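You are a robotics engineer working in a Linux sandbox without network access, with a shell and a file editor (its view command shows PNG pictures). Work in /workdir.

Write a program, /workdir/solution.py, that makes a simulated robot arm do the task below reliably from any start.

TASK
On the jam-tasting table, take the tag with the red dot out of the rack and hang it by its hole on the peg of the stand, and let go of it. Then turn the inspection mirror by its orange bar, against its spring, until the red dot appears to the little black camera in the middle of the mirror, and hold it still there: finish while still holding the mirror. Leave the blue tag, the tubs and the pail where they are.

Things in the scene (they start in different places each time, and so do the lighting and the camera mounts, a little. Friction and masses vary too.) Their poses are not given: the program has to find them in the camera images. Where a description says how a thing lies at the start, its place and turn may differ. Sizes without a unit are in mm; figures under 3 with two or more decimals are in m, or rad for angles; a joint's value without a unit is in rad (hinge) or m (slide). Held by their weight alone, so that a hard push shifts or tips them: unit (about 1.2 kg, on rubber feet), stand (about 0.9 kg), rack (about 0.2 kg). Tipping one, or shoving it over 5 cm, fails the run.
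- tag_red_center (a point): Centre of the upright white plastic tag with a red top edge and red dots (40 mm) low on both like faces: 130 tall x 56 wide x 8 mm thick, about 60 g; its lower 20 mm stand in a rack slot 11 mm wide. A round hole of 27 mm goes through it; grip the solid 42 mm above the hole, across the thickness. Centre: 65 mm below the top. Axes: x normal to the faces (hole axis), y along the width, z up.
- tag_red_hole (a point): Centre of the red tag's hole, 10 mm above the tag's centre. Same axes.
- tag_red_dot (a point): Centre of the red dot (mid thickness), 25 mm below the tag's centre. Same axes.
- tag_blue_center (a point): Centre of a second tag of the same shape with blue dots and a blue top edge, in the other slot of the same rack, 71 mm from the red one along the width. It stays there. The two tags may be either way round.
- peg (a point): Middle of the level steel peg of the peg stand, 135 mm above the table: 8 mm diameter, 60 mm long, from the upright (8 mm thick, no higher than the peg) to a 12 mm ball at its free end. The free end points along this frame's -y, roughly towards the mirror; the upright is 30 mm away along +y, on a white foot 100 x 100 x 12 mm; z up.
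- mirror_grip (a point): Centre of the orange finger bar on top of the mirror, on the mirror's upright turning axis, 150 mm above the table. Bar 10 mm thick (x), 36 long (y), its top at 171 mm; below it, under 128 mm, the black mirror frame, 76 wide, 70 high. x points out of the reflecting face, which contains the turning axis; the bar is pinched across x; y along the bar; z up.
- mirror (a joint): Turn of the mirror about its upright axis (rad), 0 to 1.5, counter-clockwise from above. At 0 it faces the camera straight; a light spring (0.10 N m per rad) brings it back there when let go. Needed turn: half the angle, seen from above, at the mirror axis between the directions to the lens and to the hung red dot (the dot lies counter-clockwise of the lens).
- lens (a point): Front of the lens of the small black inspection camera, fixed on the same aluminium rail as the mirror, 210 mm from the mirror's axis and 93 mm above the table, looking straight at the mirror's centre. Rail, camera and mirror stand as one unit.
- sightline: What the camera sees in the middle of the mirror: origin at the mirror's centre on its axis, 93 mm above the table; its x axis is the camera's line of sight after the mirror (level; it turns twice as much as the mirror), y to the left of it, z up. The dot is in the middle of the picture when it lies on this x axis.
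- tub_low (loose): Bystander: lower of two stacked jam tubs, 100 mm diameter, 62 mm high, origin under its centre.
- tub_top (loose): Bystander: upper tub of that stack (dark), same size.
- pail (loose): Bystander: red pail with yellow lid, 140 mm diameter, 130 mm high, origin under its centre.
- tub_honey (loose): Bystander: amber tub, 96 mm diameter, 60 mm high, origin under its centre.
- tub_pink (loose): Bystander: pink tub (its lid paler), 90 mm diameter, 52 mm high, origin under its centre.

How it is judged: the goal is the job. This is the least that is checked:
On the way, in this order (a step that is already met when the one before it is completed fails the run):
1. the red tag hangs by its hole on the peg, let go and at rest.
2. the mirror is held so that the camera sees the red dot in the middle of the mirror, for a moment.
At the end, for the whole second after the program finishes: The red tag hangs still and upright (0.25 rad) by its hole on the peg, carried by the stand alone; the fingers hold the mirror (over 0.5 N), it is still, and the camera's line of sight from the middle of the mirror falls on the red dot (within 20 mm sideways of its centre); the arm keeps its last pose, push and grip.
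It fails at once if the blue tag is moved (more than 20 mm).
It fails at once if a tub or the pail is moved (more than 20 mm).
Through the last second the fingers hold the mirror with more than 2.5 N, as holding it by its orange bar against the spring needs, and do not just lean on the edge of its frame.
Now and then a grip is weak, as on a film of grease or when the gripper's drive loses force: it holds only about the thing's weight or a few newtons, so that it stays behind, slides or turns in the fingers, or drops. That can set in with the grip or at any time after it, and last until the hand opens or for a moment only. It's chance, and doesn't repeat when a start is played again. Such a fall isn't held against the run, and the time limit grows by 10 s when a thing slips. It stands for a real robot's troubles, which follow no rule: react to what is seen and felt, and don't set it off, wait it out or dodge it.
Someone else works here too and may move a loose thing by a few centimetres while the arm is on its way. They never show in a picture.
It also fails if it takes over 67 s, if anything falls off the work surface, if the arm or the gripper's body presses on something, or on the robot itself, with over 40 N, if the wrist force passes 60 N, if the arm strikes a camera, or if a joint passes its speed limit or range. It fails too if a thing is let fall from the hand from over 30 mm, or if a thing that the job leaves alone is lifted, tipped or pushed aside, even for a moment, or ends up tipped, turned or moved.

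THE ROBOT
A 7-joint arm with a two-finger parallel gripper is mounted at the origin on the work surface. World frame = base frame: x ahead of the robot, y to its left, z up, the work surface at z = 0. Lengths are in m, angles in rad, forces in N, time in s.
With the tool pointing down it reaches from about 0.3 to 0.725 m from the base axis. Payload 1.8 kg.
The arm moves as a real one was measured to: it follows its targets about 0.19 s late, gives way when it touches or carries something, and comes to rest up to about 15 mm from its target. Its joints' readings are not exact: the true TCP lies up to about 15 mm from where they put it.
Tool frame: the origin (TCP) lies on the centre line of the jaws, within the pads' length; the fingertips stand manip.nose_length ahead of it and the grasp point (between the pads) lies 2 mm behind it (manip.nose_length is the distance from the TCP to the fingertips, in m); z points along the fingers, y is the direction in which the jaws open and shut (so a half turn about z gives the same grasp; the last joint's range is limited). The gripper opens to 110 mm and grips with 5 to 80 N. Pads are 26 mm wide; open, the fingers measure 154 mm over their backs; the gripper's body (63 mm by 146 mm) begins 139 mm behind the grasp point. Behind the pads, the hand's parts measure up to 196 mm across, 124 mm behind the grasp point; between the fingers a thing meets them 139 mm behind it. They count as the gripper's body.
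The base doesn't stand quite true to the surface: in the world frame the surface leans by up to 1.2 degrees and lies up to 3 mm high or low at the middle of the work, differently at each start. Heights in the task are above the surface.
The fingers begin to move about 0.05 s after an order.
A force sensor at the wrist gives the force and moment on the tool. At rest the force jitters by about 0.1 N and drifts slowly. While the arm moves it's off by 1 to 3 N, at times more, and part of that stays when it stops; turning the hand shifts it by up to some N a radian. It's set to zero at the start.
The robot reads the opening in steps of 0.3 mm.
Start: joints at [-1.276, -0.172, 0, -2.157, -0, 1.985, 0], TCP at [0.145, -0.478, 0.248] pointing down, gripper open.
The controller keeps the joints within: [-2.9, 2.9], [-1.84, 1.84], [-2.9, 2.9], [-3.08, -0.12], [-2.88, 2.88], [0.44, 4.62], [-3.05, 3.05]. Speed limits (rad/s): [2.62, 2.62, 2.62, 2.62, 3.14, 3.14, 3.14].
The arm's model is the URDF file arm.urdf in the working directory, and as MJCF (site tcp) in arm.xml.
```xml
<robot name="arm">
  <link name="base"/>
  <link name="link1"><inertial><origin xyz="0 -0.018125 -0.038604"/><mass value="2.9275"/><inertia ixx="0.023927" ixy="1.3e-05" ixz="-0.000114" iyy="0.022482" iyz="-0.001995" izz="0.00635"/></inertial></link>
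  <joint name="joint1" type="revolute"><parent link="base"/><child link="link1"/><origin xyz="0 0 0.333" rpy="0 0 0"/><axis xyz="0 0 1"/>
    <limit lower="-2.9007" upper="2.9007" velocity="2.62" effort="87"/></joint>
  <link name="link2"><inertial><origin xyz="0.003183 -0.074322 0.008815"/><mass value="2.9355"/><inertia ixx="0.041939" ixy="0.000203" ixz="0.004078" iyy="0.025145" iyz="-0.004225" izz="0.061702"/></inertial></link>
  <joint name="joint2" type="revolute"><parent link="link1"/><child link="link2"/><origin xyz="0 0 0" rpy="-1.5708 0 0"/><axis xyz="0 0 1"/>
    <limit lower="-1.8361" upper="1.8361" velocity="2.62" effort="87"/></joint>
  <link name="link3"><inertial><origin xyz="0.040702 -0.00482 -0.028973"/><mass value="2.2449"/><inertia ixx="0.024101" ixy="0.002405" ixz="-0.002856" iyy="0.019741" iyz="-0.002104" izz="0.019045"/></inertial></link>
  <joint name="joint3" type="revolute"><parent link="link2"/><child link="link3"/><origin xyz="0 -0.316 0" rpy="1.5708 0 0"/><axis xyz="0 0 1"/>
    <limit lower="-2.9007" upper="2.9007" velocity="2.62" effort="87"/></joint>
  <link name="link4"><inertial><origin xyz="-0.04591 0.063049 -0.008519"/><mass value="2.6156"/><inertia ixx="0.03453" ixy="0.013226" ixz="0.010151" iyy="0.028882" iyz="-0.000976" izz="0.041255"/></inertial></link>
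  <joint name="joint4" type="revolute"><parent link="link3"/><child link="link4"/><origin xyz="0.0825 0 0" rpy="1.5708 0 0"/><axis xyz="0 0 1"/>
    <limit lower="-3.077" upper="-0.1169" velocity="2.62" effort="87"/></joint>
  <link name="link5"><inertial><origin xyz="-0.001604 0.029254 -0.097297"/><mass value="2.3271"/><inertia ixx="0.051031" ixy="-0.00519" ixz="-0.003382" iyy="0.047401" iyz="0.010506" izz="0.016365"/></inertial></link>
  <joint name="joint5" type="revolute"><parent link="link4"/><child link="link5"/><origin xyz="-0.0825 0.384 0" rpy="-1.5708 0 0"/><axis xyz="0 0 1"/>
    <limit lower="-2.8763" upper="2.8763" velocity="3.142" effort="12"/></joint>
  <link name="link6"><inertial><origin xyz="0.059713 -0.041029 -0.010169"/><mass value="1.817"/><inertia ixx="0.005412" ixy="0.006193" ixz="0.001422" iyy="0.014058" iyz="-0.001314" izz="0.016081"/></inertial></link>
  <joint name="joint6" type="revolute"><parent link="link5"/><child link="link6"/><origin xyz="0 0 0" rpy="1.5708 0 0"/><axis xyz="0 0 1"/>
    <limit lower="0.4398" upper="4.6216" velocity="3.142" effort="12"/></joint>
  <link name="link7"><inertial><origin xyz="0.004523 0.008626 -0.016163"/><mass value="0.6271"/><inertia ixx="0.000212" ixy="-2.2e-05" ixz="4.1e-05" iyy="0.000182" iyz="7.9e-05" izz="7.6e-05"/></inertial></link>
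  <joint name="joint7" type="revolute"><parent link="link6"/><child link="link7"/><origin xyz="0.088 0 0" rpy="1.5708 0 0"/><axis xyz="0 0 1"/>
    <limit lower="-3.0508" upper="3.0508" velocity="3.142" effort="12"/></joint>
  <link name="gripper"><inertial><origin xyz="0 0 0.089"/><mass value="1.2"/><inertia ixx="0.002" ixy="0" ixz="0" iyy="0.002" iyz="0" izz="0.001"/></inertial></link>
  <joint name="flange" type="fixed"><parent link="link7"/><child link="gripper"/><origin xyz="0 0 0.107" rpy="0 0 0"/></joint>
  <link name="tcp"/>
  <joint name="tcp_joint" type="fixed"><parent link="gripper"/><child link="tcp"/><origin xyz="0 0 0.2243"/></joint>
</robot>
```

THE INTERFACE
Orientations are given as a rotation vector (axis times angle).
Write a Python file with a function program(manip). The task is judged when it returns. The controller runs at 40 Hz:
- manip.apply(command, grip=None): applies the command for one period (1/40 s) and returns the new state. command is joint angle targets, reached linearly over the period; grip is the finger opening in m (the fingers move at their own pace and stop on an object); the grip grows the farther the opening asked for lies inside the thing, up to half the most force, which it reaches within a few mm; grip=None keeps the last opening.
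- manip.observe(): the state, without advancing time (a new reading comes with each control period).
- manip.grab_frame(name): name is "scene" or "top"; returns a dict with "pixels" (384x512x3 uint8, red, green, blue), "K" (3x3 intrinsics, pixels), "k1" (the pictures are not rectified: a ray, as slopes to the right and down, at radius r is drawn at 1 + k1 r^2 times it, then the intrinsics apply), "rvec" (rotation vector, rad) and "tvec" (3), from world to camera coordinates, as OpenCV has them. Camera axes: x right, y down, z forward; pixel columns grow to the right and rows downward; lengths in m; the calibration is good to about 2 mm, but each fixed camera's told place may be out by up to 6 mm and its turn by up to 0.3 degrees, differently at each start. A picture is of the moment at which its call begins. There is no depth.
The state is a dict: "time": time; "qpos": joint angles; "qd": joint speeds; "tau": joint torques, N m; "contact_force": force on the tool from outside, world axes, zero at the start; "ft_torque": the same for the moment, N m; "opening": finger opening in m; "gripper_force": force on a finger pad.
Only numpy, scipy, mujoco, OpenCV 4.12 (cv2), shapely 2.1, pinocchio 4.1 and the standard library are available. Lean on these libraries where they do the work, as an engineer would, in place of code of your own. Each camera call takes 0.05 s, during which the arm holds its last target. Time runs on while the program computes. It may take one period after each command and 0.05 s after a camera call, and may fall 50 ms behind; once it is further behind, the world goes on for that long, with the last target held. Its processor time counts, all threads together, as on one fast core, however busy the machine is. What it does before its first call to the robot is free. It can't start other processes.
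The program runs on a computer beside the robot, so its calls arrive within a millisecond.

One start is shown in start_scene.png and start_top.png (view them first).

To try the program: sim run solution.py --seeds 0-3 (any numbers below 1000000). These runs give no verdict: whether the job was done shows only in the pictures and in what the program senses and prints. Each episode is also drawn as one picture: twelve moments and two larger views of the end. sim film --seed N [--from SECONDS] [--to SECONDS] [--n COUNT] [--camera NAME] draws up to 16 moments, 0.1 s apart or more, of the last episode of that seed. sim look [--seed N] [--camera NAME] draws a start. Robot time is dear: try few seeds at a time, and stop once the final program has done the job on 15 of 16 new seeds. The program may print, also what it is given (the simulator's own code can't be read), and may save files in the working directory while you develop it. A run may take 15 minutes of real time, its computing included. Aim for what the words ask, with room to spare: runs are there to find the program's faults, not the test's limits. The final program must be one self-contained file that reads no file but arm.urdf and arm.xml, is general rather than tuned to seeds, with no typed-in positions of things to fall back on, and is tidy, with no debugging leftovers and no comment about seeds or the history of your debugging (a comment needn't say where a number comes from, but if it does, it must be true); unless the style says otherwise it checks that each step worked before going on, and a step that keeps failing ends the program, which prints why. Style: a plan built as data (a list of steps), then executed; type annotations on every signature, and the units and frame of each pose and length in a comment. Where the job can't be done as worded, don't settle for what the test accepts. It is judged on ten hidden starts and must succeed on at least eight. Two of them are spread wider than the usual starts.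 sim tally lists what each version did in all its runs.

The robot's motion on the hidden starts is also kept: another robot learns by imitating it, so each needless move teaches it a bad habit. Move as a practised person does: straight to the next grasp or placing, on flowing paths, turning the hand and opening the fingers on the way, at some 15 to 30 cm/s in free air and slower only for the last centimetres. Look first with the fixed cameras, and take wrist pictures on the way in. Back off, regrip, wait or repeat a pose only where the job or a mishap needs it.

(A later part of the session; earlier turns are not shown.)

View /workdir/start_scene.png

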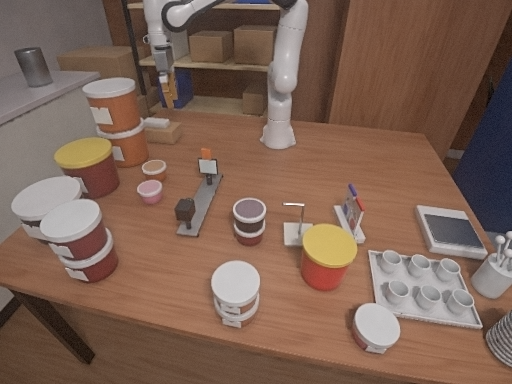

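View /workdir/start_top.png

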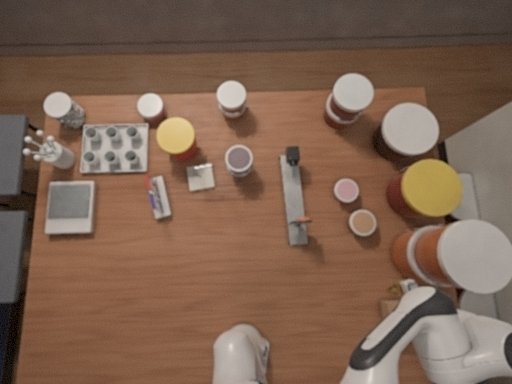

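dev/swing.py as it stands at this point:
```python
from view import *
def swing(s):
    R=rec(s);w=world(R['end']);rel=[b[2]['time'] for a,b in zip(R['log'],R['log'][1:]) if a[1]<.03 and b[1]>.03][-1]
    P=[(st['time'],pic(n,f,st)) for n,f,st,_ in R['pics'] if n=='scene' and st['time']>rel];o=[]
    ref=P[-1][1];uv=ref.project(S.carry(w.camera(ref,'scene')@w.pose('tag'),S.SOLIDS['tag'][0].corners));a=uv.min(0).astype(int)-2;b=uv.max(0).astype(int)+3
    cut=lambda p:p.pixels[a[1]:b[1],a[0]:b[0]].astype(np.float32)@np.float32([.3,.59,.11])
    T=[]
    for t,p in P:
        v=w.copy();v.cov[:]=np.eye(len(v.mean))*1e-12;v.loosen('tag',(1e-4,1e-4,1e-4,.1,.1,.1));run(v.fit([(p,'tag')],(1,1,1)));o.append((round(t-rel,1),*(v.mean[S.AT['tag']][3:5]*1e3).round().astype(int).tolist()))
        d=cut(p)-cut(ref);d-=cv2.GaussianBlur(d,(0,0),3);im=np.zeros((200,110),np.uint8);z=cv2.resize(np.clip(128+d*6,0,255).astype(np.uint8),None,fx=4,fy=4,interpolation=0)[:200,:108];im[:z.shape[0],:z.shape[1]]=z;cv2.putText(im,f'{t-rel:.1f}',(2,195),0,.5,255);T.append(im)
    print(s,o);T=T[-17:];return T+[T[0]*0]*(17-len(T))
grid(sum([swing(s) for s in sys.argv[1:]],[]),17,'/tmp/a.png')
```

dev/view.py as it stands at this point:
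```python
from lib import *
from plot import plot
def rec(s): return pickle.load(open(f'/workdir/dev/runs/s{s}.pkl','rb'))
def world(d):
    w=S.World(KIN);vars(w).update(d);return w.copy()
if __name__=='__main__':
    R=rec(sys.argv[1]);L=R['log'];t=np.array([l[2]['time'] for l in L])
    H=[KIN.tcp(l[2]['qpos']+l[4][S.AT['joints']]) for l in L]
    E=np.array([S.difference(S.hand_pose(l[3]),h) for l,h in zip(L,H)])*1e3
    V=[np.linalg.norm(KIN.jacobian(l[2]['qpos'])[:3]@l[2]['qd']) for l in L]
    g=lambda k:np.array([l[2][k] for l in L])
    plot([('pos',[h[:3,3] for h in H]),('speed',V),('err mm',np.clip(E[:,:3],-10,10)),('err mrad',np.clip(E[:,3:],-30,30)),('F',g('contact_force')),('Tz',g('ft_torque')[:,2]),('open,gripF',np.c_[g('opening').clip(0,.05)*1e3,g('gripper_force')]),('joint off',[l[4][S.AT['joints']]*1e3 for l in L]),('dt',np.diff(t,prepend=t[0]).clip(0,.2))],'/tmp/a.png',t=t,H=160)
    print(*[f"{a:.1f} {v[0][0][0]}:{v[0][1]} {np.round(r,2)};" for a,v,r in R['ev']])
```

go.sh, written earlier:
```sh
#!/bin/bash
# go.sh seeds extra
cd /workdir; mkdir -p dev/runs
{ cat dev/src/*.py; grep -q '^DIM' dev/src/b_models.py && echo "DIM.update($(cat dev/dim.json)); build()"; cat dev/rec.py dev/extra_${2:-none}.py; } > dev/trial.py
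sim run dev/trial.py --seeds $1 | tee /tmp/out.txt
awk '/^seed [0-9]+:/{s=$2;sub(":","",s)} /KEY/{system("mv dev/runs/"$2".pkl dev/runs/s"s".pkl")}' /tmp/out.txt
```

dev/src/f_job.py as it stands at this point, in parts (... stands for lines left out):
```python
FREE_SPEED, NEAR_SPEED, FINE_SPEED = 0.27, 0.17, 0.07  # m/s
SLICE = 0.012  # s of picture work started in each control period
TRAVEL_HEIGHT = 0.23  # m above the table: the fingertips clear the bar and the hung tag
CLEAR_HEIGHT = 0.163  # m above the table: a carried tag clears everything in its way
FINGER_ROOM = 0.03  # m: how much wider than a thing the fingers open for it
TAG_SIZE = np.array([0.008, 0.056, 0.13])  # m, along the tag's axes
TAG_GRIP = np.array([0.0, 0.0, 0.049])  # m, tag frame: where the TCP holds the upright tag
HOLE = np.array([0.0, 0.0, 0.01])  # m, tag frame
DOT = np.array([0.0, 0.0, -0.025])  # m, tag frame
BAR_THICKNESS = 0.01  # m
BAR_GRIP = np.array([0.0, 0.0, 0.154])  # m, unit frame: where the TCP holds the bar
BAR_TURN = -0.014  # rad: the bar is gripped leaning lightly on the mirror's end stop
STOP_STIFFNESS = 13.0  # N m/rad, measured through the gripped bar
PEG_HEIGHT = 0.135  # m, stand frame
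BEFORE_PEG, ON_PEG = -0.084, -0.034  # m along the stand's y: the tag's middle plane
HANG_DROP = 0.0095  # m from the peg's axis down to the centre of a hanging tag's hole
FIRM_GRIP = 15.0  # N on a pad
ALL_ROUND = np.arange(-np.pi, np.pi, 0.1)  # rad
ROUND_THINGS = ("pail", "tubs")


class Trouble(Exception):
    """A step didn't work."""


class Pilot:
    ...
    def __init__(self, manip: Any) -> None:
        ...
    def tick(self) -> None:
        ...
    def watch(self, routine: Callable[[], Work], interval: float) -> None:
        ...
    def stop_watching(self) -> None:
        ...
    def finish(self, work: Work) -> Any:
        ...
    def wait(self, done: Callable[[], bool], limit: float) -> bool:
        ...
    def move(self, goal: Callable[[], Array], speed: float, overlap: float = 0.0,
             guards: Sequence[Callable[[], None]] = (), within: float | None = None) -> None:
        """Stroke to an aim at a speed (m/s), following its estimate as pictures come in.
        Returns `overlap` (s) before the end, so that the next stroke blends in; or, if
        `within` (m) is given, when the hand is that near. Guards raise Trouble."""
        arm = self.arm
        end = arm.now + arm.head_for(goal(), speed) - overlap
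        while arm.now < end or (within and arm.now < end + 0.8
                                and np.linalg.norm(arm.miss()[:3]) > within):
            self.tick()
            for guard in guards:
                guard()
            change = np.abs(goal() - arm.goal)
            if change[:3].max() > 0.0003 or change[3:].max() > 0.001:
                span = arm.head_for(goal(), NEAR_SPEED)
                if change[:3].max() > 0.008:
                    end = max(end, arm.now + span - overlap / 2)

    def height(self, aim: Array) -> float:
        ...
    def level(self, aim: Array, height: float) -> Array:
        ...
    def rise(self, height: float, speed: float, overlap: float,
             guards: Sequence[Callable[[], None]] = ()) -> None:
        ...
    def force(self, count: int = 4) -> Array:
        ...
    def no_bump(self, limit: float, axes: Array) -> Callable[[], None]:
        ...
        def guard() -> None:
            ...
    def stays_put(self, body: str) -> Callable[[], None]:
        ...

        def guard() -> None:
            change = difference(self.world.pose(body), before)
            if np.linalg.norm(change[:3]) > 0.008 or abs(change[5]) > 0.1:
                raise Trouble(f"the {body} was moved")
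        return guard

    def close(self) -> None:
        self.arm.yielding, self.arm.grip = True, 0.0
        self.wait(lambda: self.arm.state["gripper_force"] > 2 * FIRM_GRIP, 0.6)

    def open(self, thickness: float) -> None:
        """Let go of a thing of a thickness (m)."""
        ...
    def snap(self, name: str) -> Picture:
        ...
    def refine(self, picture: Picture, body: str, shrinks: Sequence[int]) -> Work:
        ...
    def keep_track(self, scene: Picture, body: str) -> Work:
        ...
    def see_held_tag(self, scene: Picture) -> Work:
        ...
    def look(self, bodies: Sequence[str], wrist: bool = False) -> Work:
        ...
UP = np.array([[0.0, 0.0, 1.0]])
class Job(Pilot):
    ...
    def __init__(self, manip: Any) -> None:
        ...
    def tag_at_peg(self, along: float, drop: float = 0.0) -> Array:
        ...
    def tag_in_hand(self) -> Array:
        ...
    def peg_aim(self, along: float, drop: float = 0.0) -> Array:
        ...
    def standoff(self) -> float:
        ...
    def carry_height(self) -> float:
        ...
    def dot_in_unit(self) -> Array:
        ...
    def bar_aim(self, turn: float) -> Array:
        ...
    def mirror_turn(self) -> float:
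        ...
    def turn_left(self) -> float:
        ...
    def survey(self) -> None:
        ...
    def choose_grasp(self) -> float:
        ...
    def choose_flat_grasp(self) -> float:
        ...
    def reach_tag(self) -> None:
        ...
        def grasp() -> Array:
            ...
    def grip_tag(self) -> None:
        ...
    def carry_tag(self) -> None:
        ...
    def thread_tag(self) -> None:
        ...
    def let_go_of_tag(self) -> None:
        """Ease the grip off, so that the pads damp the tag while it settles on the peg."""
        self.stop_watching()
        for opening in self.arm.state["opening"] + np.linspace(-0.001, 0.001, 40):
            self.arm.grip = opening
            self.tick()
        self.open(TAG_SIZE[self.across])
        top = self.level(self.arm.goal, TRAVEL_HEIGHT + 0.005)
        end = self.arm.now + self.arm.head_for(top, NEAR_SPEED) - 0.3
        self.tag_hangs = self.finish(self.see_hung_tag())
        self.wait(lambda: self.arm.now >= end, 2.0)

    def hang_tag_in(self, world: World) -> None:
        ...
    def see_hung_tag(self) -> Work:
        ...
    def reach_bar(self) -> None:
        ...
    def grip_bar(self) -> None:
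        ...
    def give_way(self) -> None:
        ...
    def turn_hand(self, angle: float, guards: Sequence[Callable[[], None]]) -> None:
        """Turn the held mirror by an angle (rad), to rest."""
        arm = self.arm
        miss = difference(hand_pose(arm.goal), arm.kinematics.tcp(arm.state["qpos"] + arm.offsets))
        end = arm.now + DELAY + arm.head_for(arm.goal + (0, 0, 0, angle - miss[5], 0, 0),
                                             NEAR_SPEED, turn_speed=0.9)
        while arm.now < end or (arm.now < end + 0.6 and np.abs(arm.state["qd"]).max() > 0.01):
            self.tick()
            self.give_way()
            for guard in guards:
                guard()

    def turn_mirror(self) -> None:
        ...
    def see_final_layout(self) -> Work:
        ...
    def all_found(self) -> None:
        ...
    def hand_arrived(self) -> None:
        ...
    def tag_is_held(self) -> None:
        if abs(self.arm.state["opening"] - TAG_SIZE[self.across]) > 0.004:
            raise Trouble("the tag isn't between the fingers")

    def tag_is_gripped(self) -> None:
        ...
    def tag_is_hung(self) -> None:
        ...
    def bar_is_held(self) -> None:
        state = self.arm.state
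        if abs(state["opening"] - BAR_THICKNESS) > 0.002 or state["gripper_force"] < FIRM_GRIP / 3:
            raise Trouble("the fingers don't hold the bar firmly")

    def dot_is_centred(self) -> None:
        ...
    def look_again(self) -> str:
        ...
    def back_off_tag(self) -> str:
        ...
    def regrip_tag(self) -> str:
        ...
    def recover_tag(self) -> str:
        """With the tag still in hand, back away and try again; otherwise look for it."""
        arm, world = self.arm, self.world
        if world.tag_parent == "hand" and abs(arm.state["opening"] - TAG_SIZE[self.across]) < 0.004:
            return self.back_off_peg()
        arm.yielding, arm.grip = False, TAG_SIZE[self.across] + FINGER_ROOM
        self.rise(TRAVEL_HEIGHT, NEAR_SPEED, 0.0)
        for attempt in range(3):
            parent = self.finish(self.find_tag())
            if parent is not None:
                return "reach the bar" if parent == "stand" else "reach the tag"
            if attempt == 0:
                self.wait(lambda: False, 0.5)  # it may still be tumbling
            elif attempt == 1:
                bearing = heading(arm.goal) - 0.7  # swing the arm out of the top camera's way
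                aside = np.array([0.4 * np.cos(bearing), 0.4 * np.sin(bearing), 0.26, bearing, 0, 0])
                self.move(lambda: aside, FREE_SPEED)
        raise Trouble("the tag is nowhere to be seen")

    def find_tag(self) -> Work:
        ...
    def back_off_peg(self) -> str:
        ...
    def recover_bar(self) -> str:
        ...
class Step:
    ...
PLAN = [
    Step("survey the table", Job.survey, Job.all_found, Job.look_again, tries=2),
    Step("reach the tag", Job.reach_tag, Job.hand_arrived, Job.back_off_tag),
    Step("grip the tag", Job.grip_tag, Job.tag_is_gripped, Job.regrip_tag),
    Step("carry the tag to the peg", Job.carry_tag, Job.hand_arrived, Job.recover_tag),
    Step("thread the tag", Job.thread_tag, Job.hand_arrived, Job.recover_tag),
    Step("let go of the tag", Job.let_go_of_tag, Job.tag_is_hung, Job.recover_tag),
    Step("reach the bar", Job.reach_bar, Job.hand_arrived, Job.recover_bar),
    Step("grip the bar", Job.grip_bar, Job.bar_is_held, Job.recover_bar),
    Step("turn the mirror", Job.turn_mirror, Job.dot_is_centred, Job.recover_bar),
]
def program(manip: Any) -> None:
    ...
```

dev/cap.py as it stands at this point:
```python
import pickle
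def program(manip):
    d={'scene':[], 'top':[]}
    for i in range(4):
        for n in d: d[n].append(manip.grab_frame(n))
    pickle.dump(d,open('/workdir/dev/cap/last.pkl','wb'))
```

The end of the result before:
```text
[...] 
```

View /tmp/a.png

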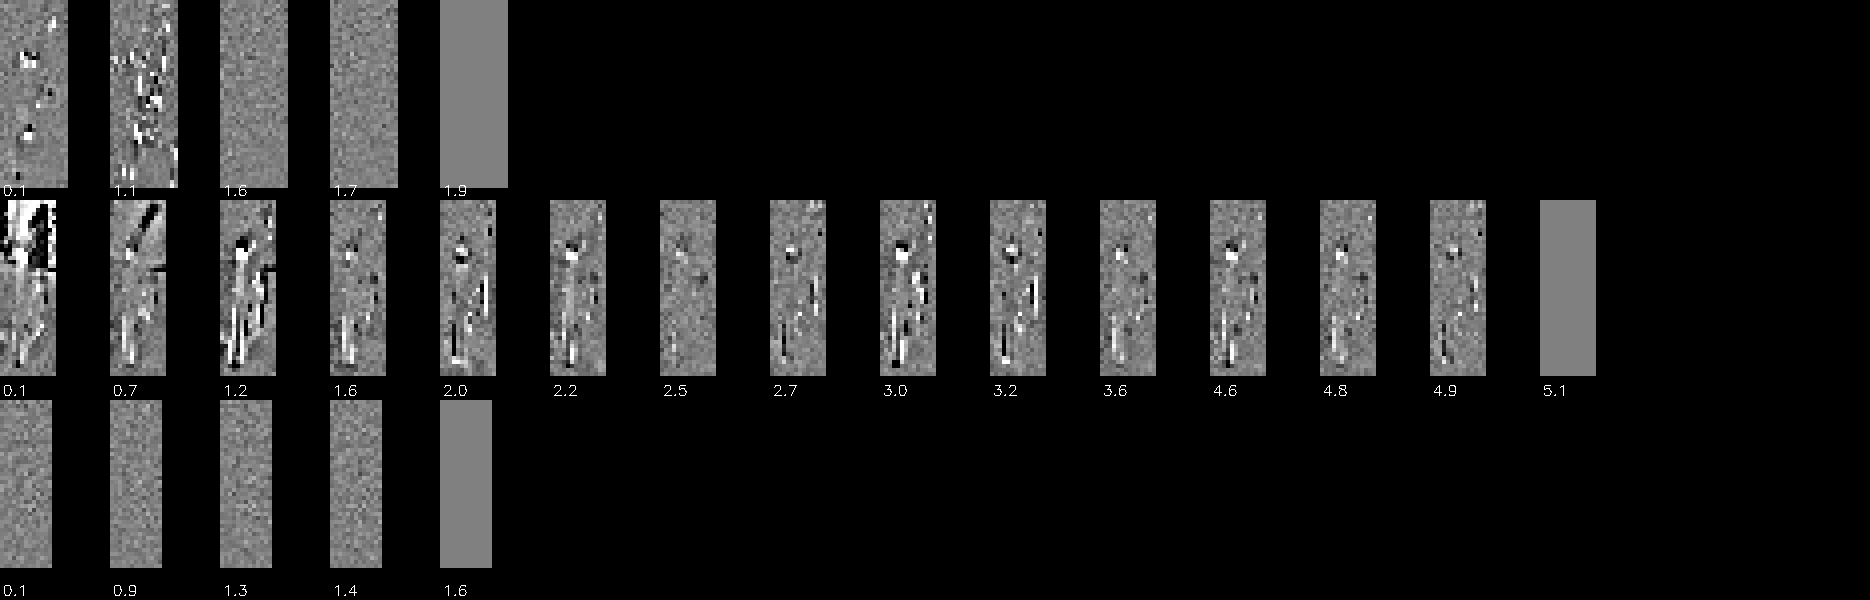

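```bash
cd /workdir; python - <<'E'
f='dev/src/f_job.py';s=open(f).read()
s=s.replace("FIRM_GRIP = 15.0  # N on a pad","""FIRM_GRIP = 15.0  # N on a pad
PAD_STIFFNESS = 18000.0  # N/m: pad force per loss of opening, as the pads squash
GRIP_STIFFNESS = 12200.0  # N/m: pad force per opening asked for inside the thing
STILL_SWING = 0.012  # rad: range of tilt within which the hung tag counts as at rest""")
s=s.replace('''        for opening in self.arm.state["opening"] + np.linspace(-0.001, 0.001, 40):
            self.arm.grip = opening
            self.tick()
''','''        arm = self.arm
        arm.grip = self.thickness() - 3.0 / GRIP_STIFFNESS
        self.wait(lambda: arm.state["gripper_force"] < 7.0, 0.2)
        until = arm.now + 1.0
        while arm.now < until and arm.state["gripper_force"] > 0:
            arm.grip += (0.13 * arm.state["gripper_force"] + 0.004) / GRIP_STIFFNESS
            self.tick()
''')
s=s.replace('''    def close(self)''','''    def thickness(self) -> float:
        """Thickness (m) of what is between the pads."""
        return self.arm.state["opening"] + self.arm.state["gripper_force"] / PAD_STIFFNESS

    def close(self)''')
s=s.replace('''abs(self.arm.state["opening"] - TAG_SIZE[self.across]) > 0.004''','''abs(self.thickness() - TAG_SIZE[self.across]) > 0.004''')
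s=s.replace('''abs(arm.state["opening"] - TAG_SIZE[self.across]) < 0.004''','''abs(self.thickness() - TAG_SIZE[self.across]) < 0.004''')
s=s.replace('''        state = self.arm.state
        if abs(state["opening"] - BAR_THICKNESS) > 0.002 or state["gripper_force"] < FIRM_GRIP / 3:''','''        if abs(self.thickness() - BAR_THICKNESS) > 0.003 or self.arm.state["gripper_force"] < FIRM_GRIP:''')
open(f,'w').write(s)
E
dev/go.sh 2-4; python dev/swing.py 2 3 4; python - <<'E'
import sys;sys.path.insert(0,'/workdir/dev')
from view import *
for s in(2,4):print([(float(round(l[1]*1e3,3)),round(l[2]['gripper_force'],2)) for l in rec(s)['log'] if 0<l[1]<.02])
E
```

View /tmp/a.png

```text
seed 2: ran (17.6 s)
  peaks (forces smoothed over 0.04 s; joint_speed as a share of its limit): {'wrist_N': 5.33, 'joint_speed': 0.33}; upsets: ['stand was moved 19 mm at 4.5 s']
  printed:
    felt -0.008751273792257066 seen -0.015172233429568055
    Done at 16.3 s: the tag hangs and the mirror is held on its dot
    KEY 1689424
seed 3: ran (17.63 s, 0.06 s of it while the program computed)
  peaks (forces smoothed over 0.04 s; joint_speed as a share of its limit): {'wrist_N': 8.55, 'joint_speed': 0.32}; upsets: ['stand was moved 25 mm at 2.8 s']
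  printed:
    felt -0.005774604086966255 seen -0.015029895357249193
    Done at 16.3 s: the tag hangs and the mirror is held on its dot
    KEY 1592611
seed 4: ran (17.62 s)
  peaks (forces smoothed over 0.04 s; joint_speed as a share of its limit): {'wrist_N': 2.6, 'joint_speed': 0.35}
  printed:
    felt -0.012296383949629746 seen -0.011084588971524499
    Done at 16.3 s: the tag hangs and the mirror is held on its dot
    KEY 1211692
seed 2 drawn, picture: /workdir/pics/film_24_2.png
seed 3 drawn, picture: /workdir/pics/film_24_3.png
seed 4 drawn, picture: /workdir/pics/film_24_4.png
3 run
2 [(0.1, -9, -6), (0.7, -1, -1), (1.2, 2, -2), (1.6, 22, -9), (2.1, 19, -10), (2.3, 14, -6), (2.6, 13, -5), (2.8, 17, -4), (3.1, 18, -5), (3.3, 17, -4), (3.6, 18, -5), (3.8, 14, -5), (4.3, 16, -4), (5.4, 16, -5)]
3 [(0.1, 55, 2), (0.7, 59, 2), (1.2, 54, 3), (1.6, 56, 2), (2.0, 53, 2), (2.2, 55, 2), (2.5, 56, 3), (2.7, 53, 2), (3.0, 55, 2), (3.2, 54, 3), (3.5, 56, 2), (3.9, 56, 2), (4.9, 56, 3)]
4 [(0.1, -4, 4), (0.7, 6, -3), (1.2, 7, -2), (1.6, -2, -1), (2.1, -4, 0), (2.3, -4, 1), (2.6, -11, 1), (2.8, -6, 0), (3.1, -14, -3), (3.3, -11, -2), (3.6, -15, -1), (4.0, -11, -1), (5.7, -12, -2)]
[(7.795, 40.0), (7.795, 40.0), (7.795, 17.91), (7.795, 10.47), (7.795, 6.48), (7.865, 4.45), (7.912, 3.44), (7.949, 2.53), (7.977, 1.79), (7.996, 1.2), (8.009, 0.74), (8.017, 0.39), (8.022, 0.13), (8.024, 0.02), (8.024, 0.01), (8.025, 0.03), (8.025, 0.06), (8.026, 0.08), (8.027, 0.13), (8.029, 0.1), (8.03, 0.1), (8.032, 0.08), (8.033, 0.1), (8.034, 0.09), (8.036, 0.06), (8.037, 0.07), (8.038, 0.08), (8.039, 0.07), (8.04, 0.06), (8.041, 0.06), (8.042, 0.07), (8.043, 0.06), (8.044, 0.05), (8.045, 0.05), (8.046, 0.06), (8.047, 0.06), (8.048, 0.07), (8.049, 0.09), (8.05, 0.1), (8.051, 0.09), (8.053, 0.09), (8.054, 0.1), (8.055, 0.09), (8.057, 0.08), (8.058, 0.08)]
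[(8.048, 40.0), (8.048, 40.0), (8.048, 17.47), (8.048, 8.62), (8.048, 3.92), (8.09, 1.56), (8.107, 0.43), (8.112, 0.0), (8.113, 0.01), (8.113, 0.0)]
```

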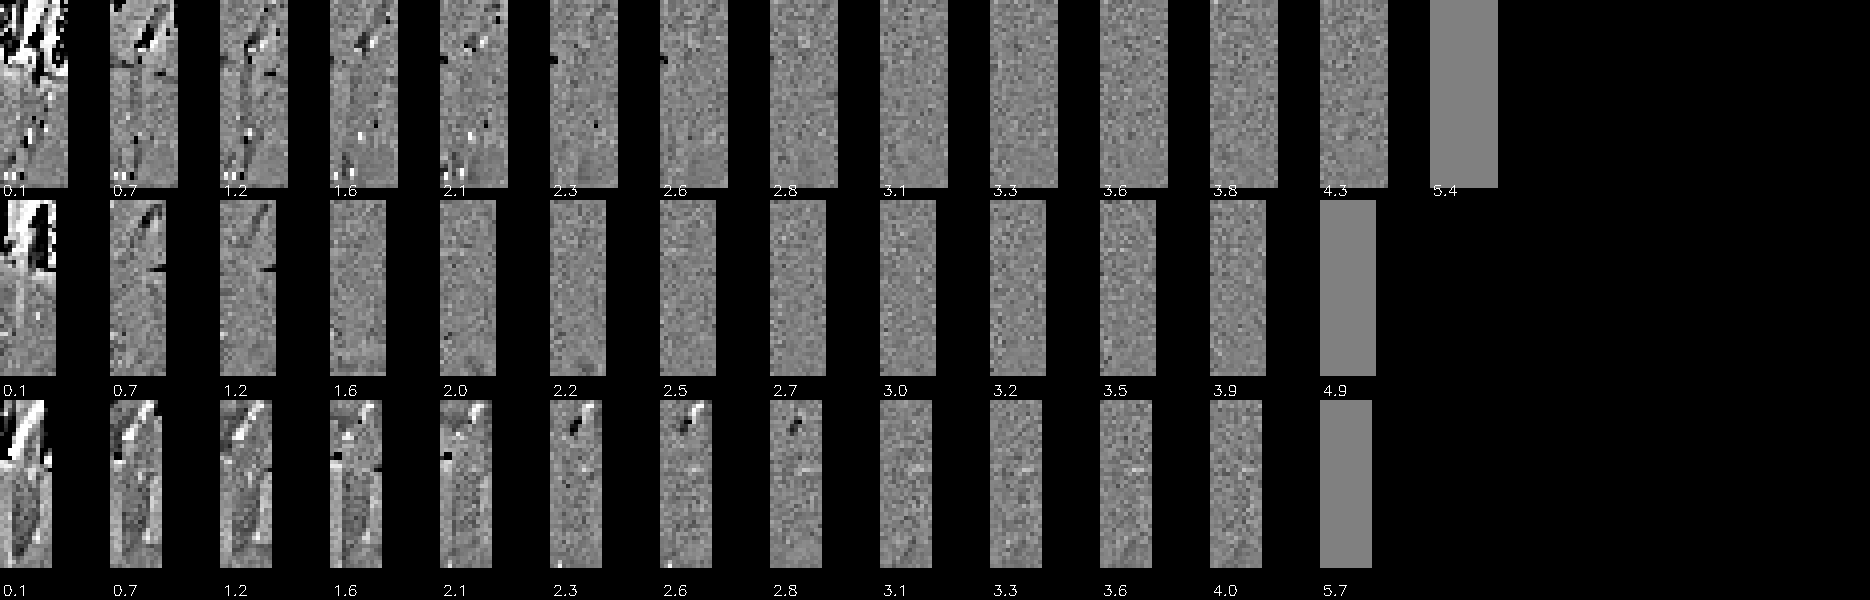

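```bash
cd /workdir; cat > dev/forces.py <<'E'
from view import *
P=[]
for s in sys.argv[1:]:
    L=rec(s)['log'];t=np.array([l[2]['time'] for l in L]);F=np.array([l[2]['contact_force'] for l in L]);g=np.array([l[2]['gripper_force'] for l in L])
    tt=np.arange(3,22,.025);P.append((f's{s} Fxyz grip',np.array([np.interp(tt,t,y) for y in(*F.T,g/20)]).T))
    k=[i for i in range(1,len(g)) if g[i]>20>=g[i-1]]
    print(s,[(round(t[i],1),((KIN.tcp(L[i+4][2]['qpos'])-KIN.tcp(L[i-4][2]['qpos']))[:3,3]*1e3).round(1),(F[i+3:i+6].mean(0)-F[i-8:i-3].mean(0)).round(1)) for i in k if i+6<len(L)])
plot(P,'/tmp/a.png',t=tt,H=min(250,1500//len(P)))
E
python dev/forces.py 1 2 3 4
```

View /tmp/a.png

```text
1 [(np.float64(5.2), array([ 0.1, -0.1,  0. ]), array([0.1, 0.3, 0.1])), (np.float64(14.0), array([0.4, 0.1, 0.1]), array([-0.5, -0.6, -1. ]))]
2 [(np.float64(5.0), array([ 0.3, -0.8, -0. ]), array([-0.1, -0. , -0.8])), (np.float64(14.9), array([-2.5,  0.7, -0.6]), array([-0.9,  0.7,  0.2]))]
3 [(np.float64(5.1), array([-0.,  0., -0.]), array([ 0.1, -0.2, -0.1])), (np.float64(15.0), array([-3.9,  0.9, -0.5]), array([-1.3, -0.9, -0.2]))]
4 [(np.float64(5.3), array([-0.1,  0.2, -0. ]), array([-0. ,  0.1, -0.7])), (np.float64(14.4), array([-0.4,  0.4, -0. ]), array([-1.2, -0.6,  0.1]))]
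```

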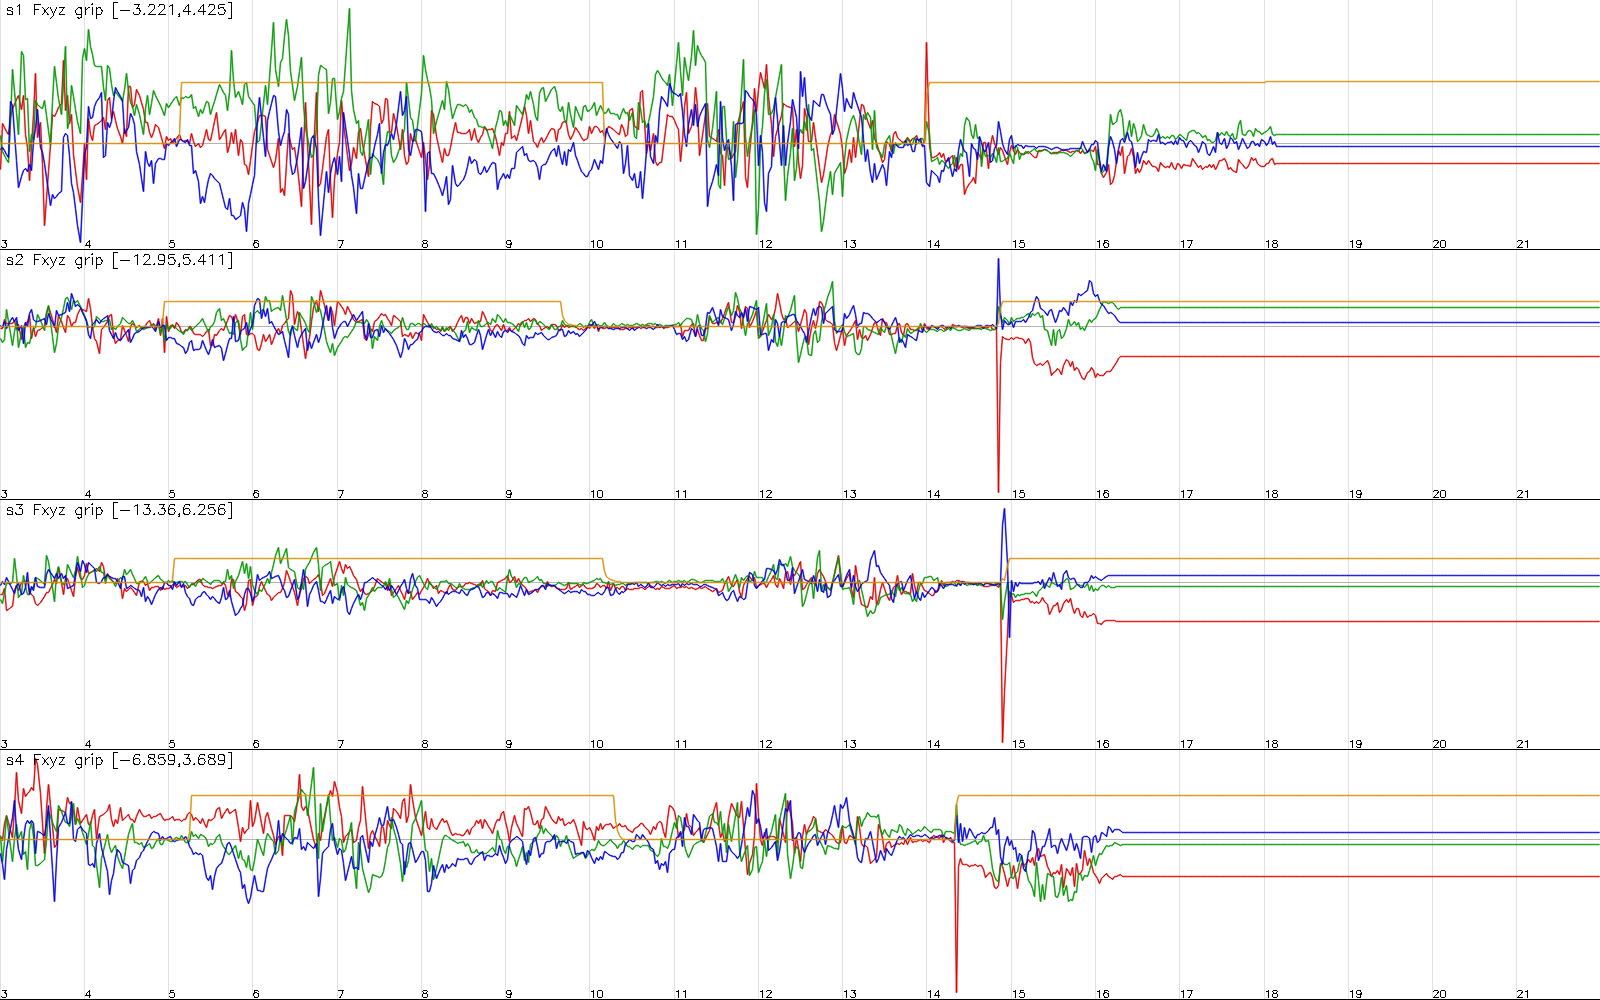

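```bash
cd /workdir; python - <<'E'
import sys;sys.path.insert(0,'/workdir/dev')
from view import *
P=[]
for s in(2,3,4):
    L=[l for l in rec(s)['log'] if 7<l[2]['time']];t=np.array([l[2]['time'] for l in L]);tt=np.arange(7,16,.025);I=lambda Y:np.array([np.interp(tt,t,y) for y in np.array(Y).T]).T
    E=[S.difference(S.hand_pose(l[3]),KIN.tcp(l[2]['qpos']+l[4][15:22]))[:3]*1e3 for l in L]
    Eq=[(KIN.solve(S.hand_pose(l[3]),l[2]['qpos']+l[4][15:22],2)-l[2]['qpos']-l[4][15:22])*1e3 for l in L]
    P+=[(f'{s} err',I(E)),('joint err',I(Eq)),('qd',I([l[2]['qd'] for l in L]).clip(-.03,.03))]
plot(P,'/tmp/a.png',t=tt,H=170)
E
```

View /tmp/a.png

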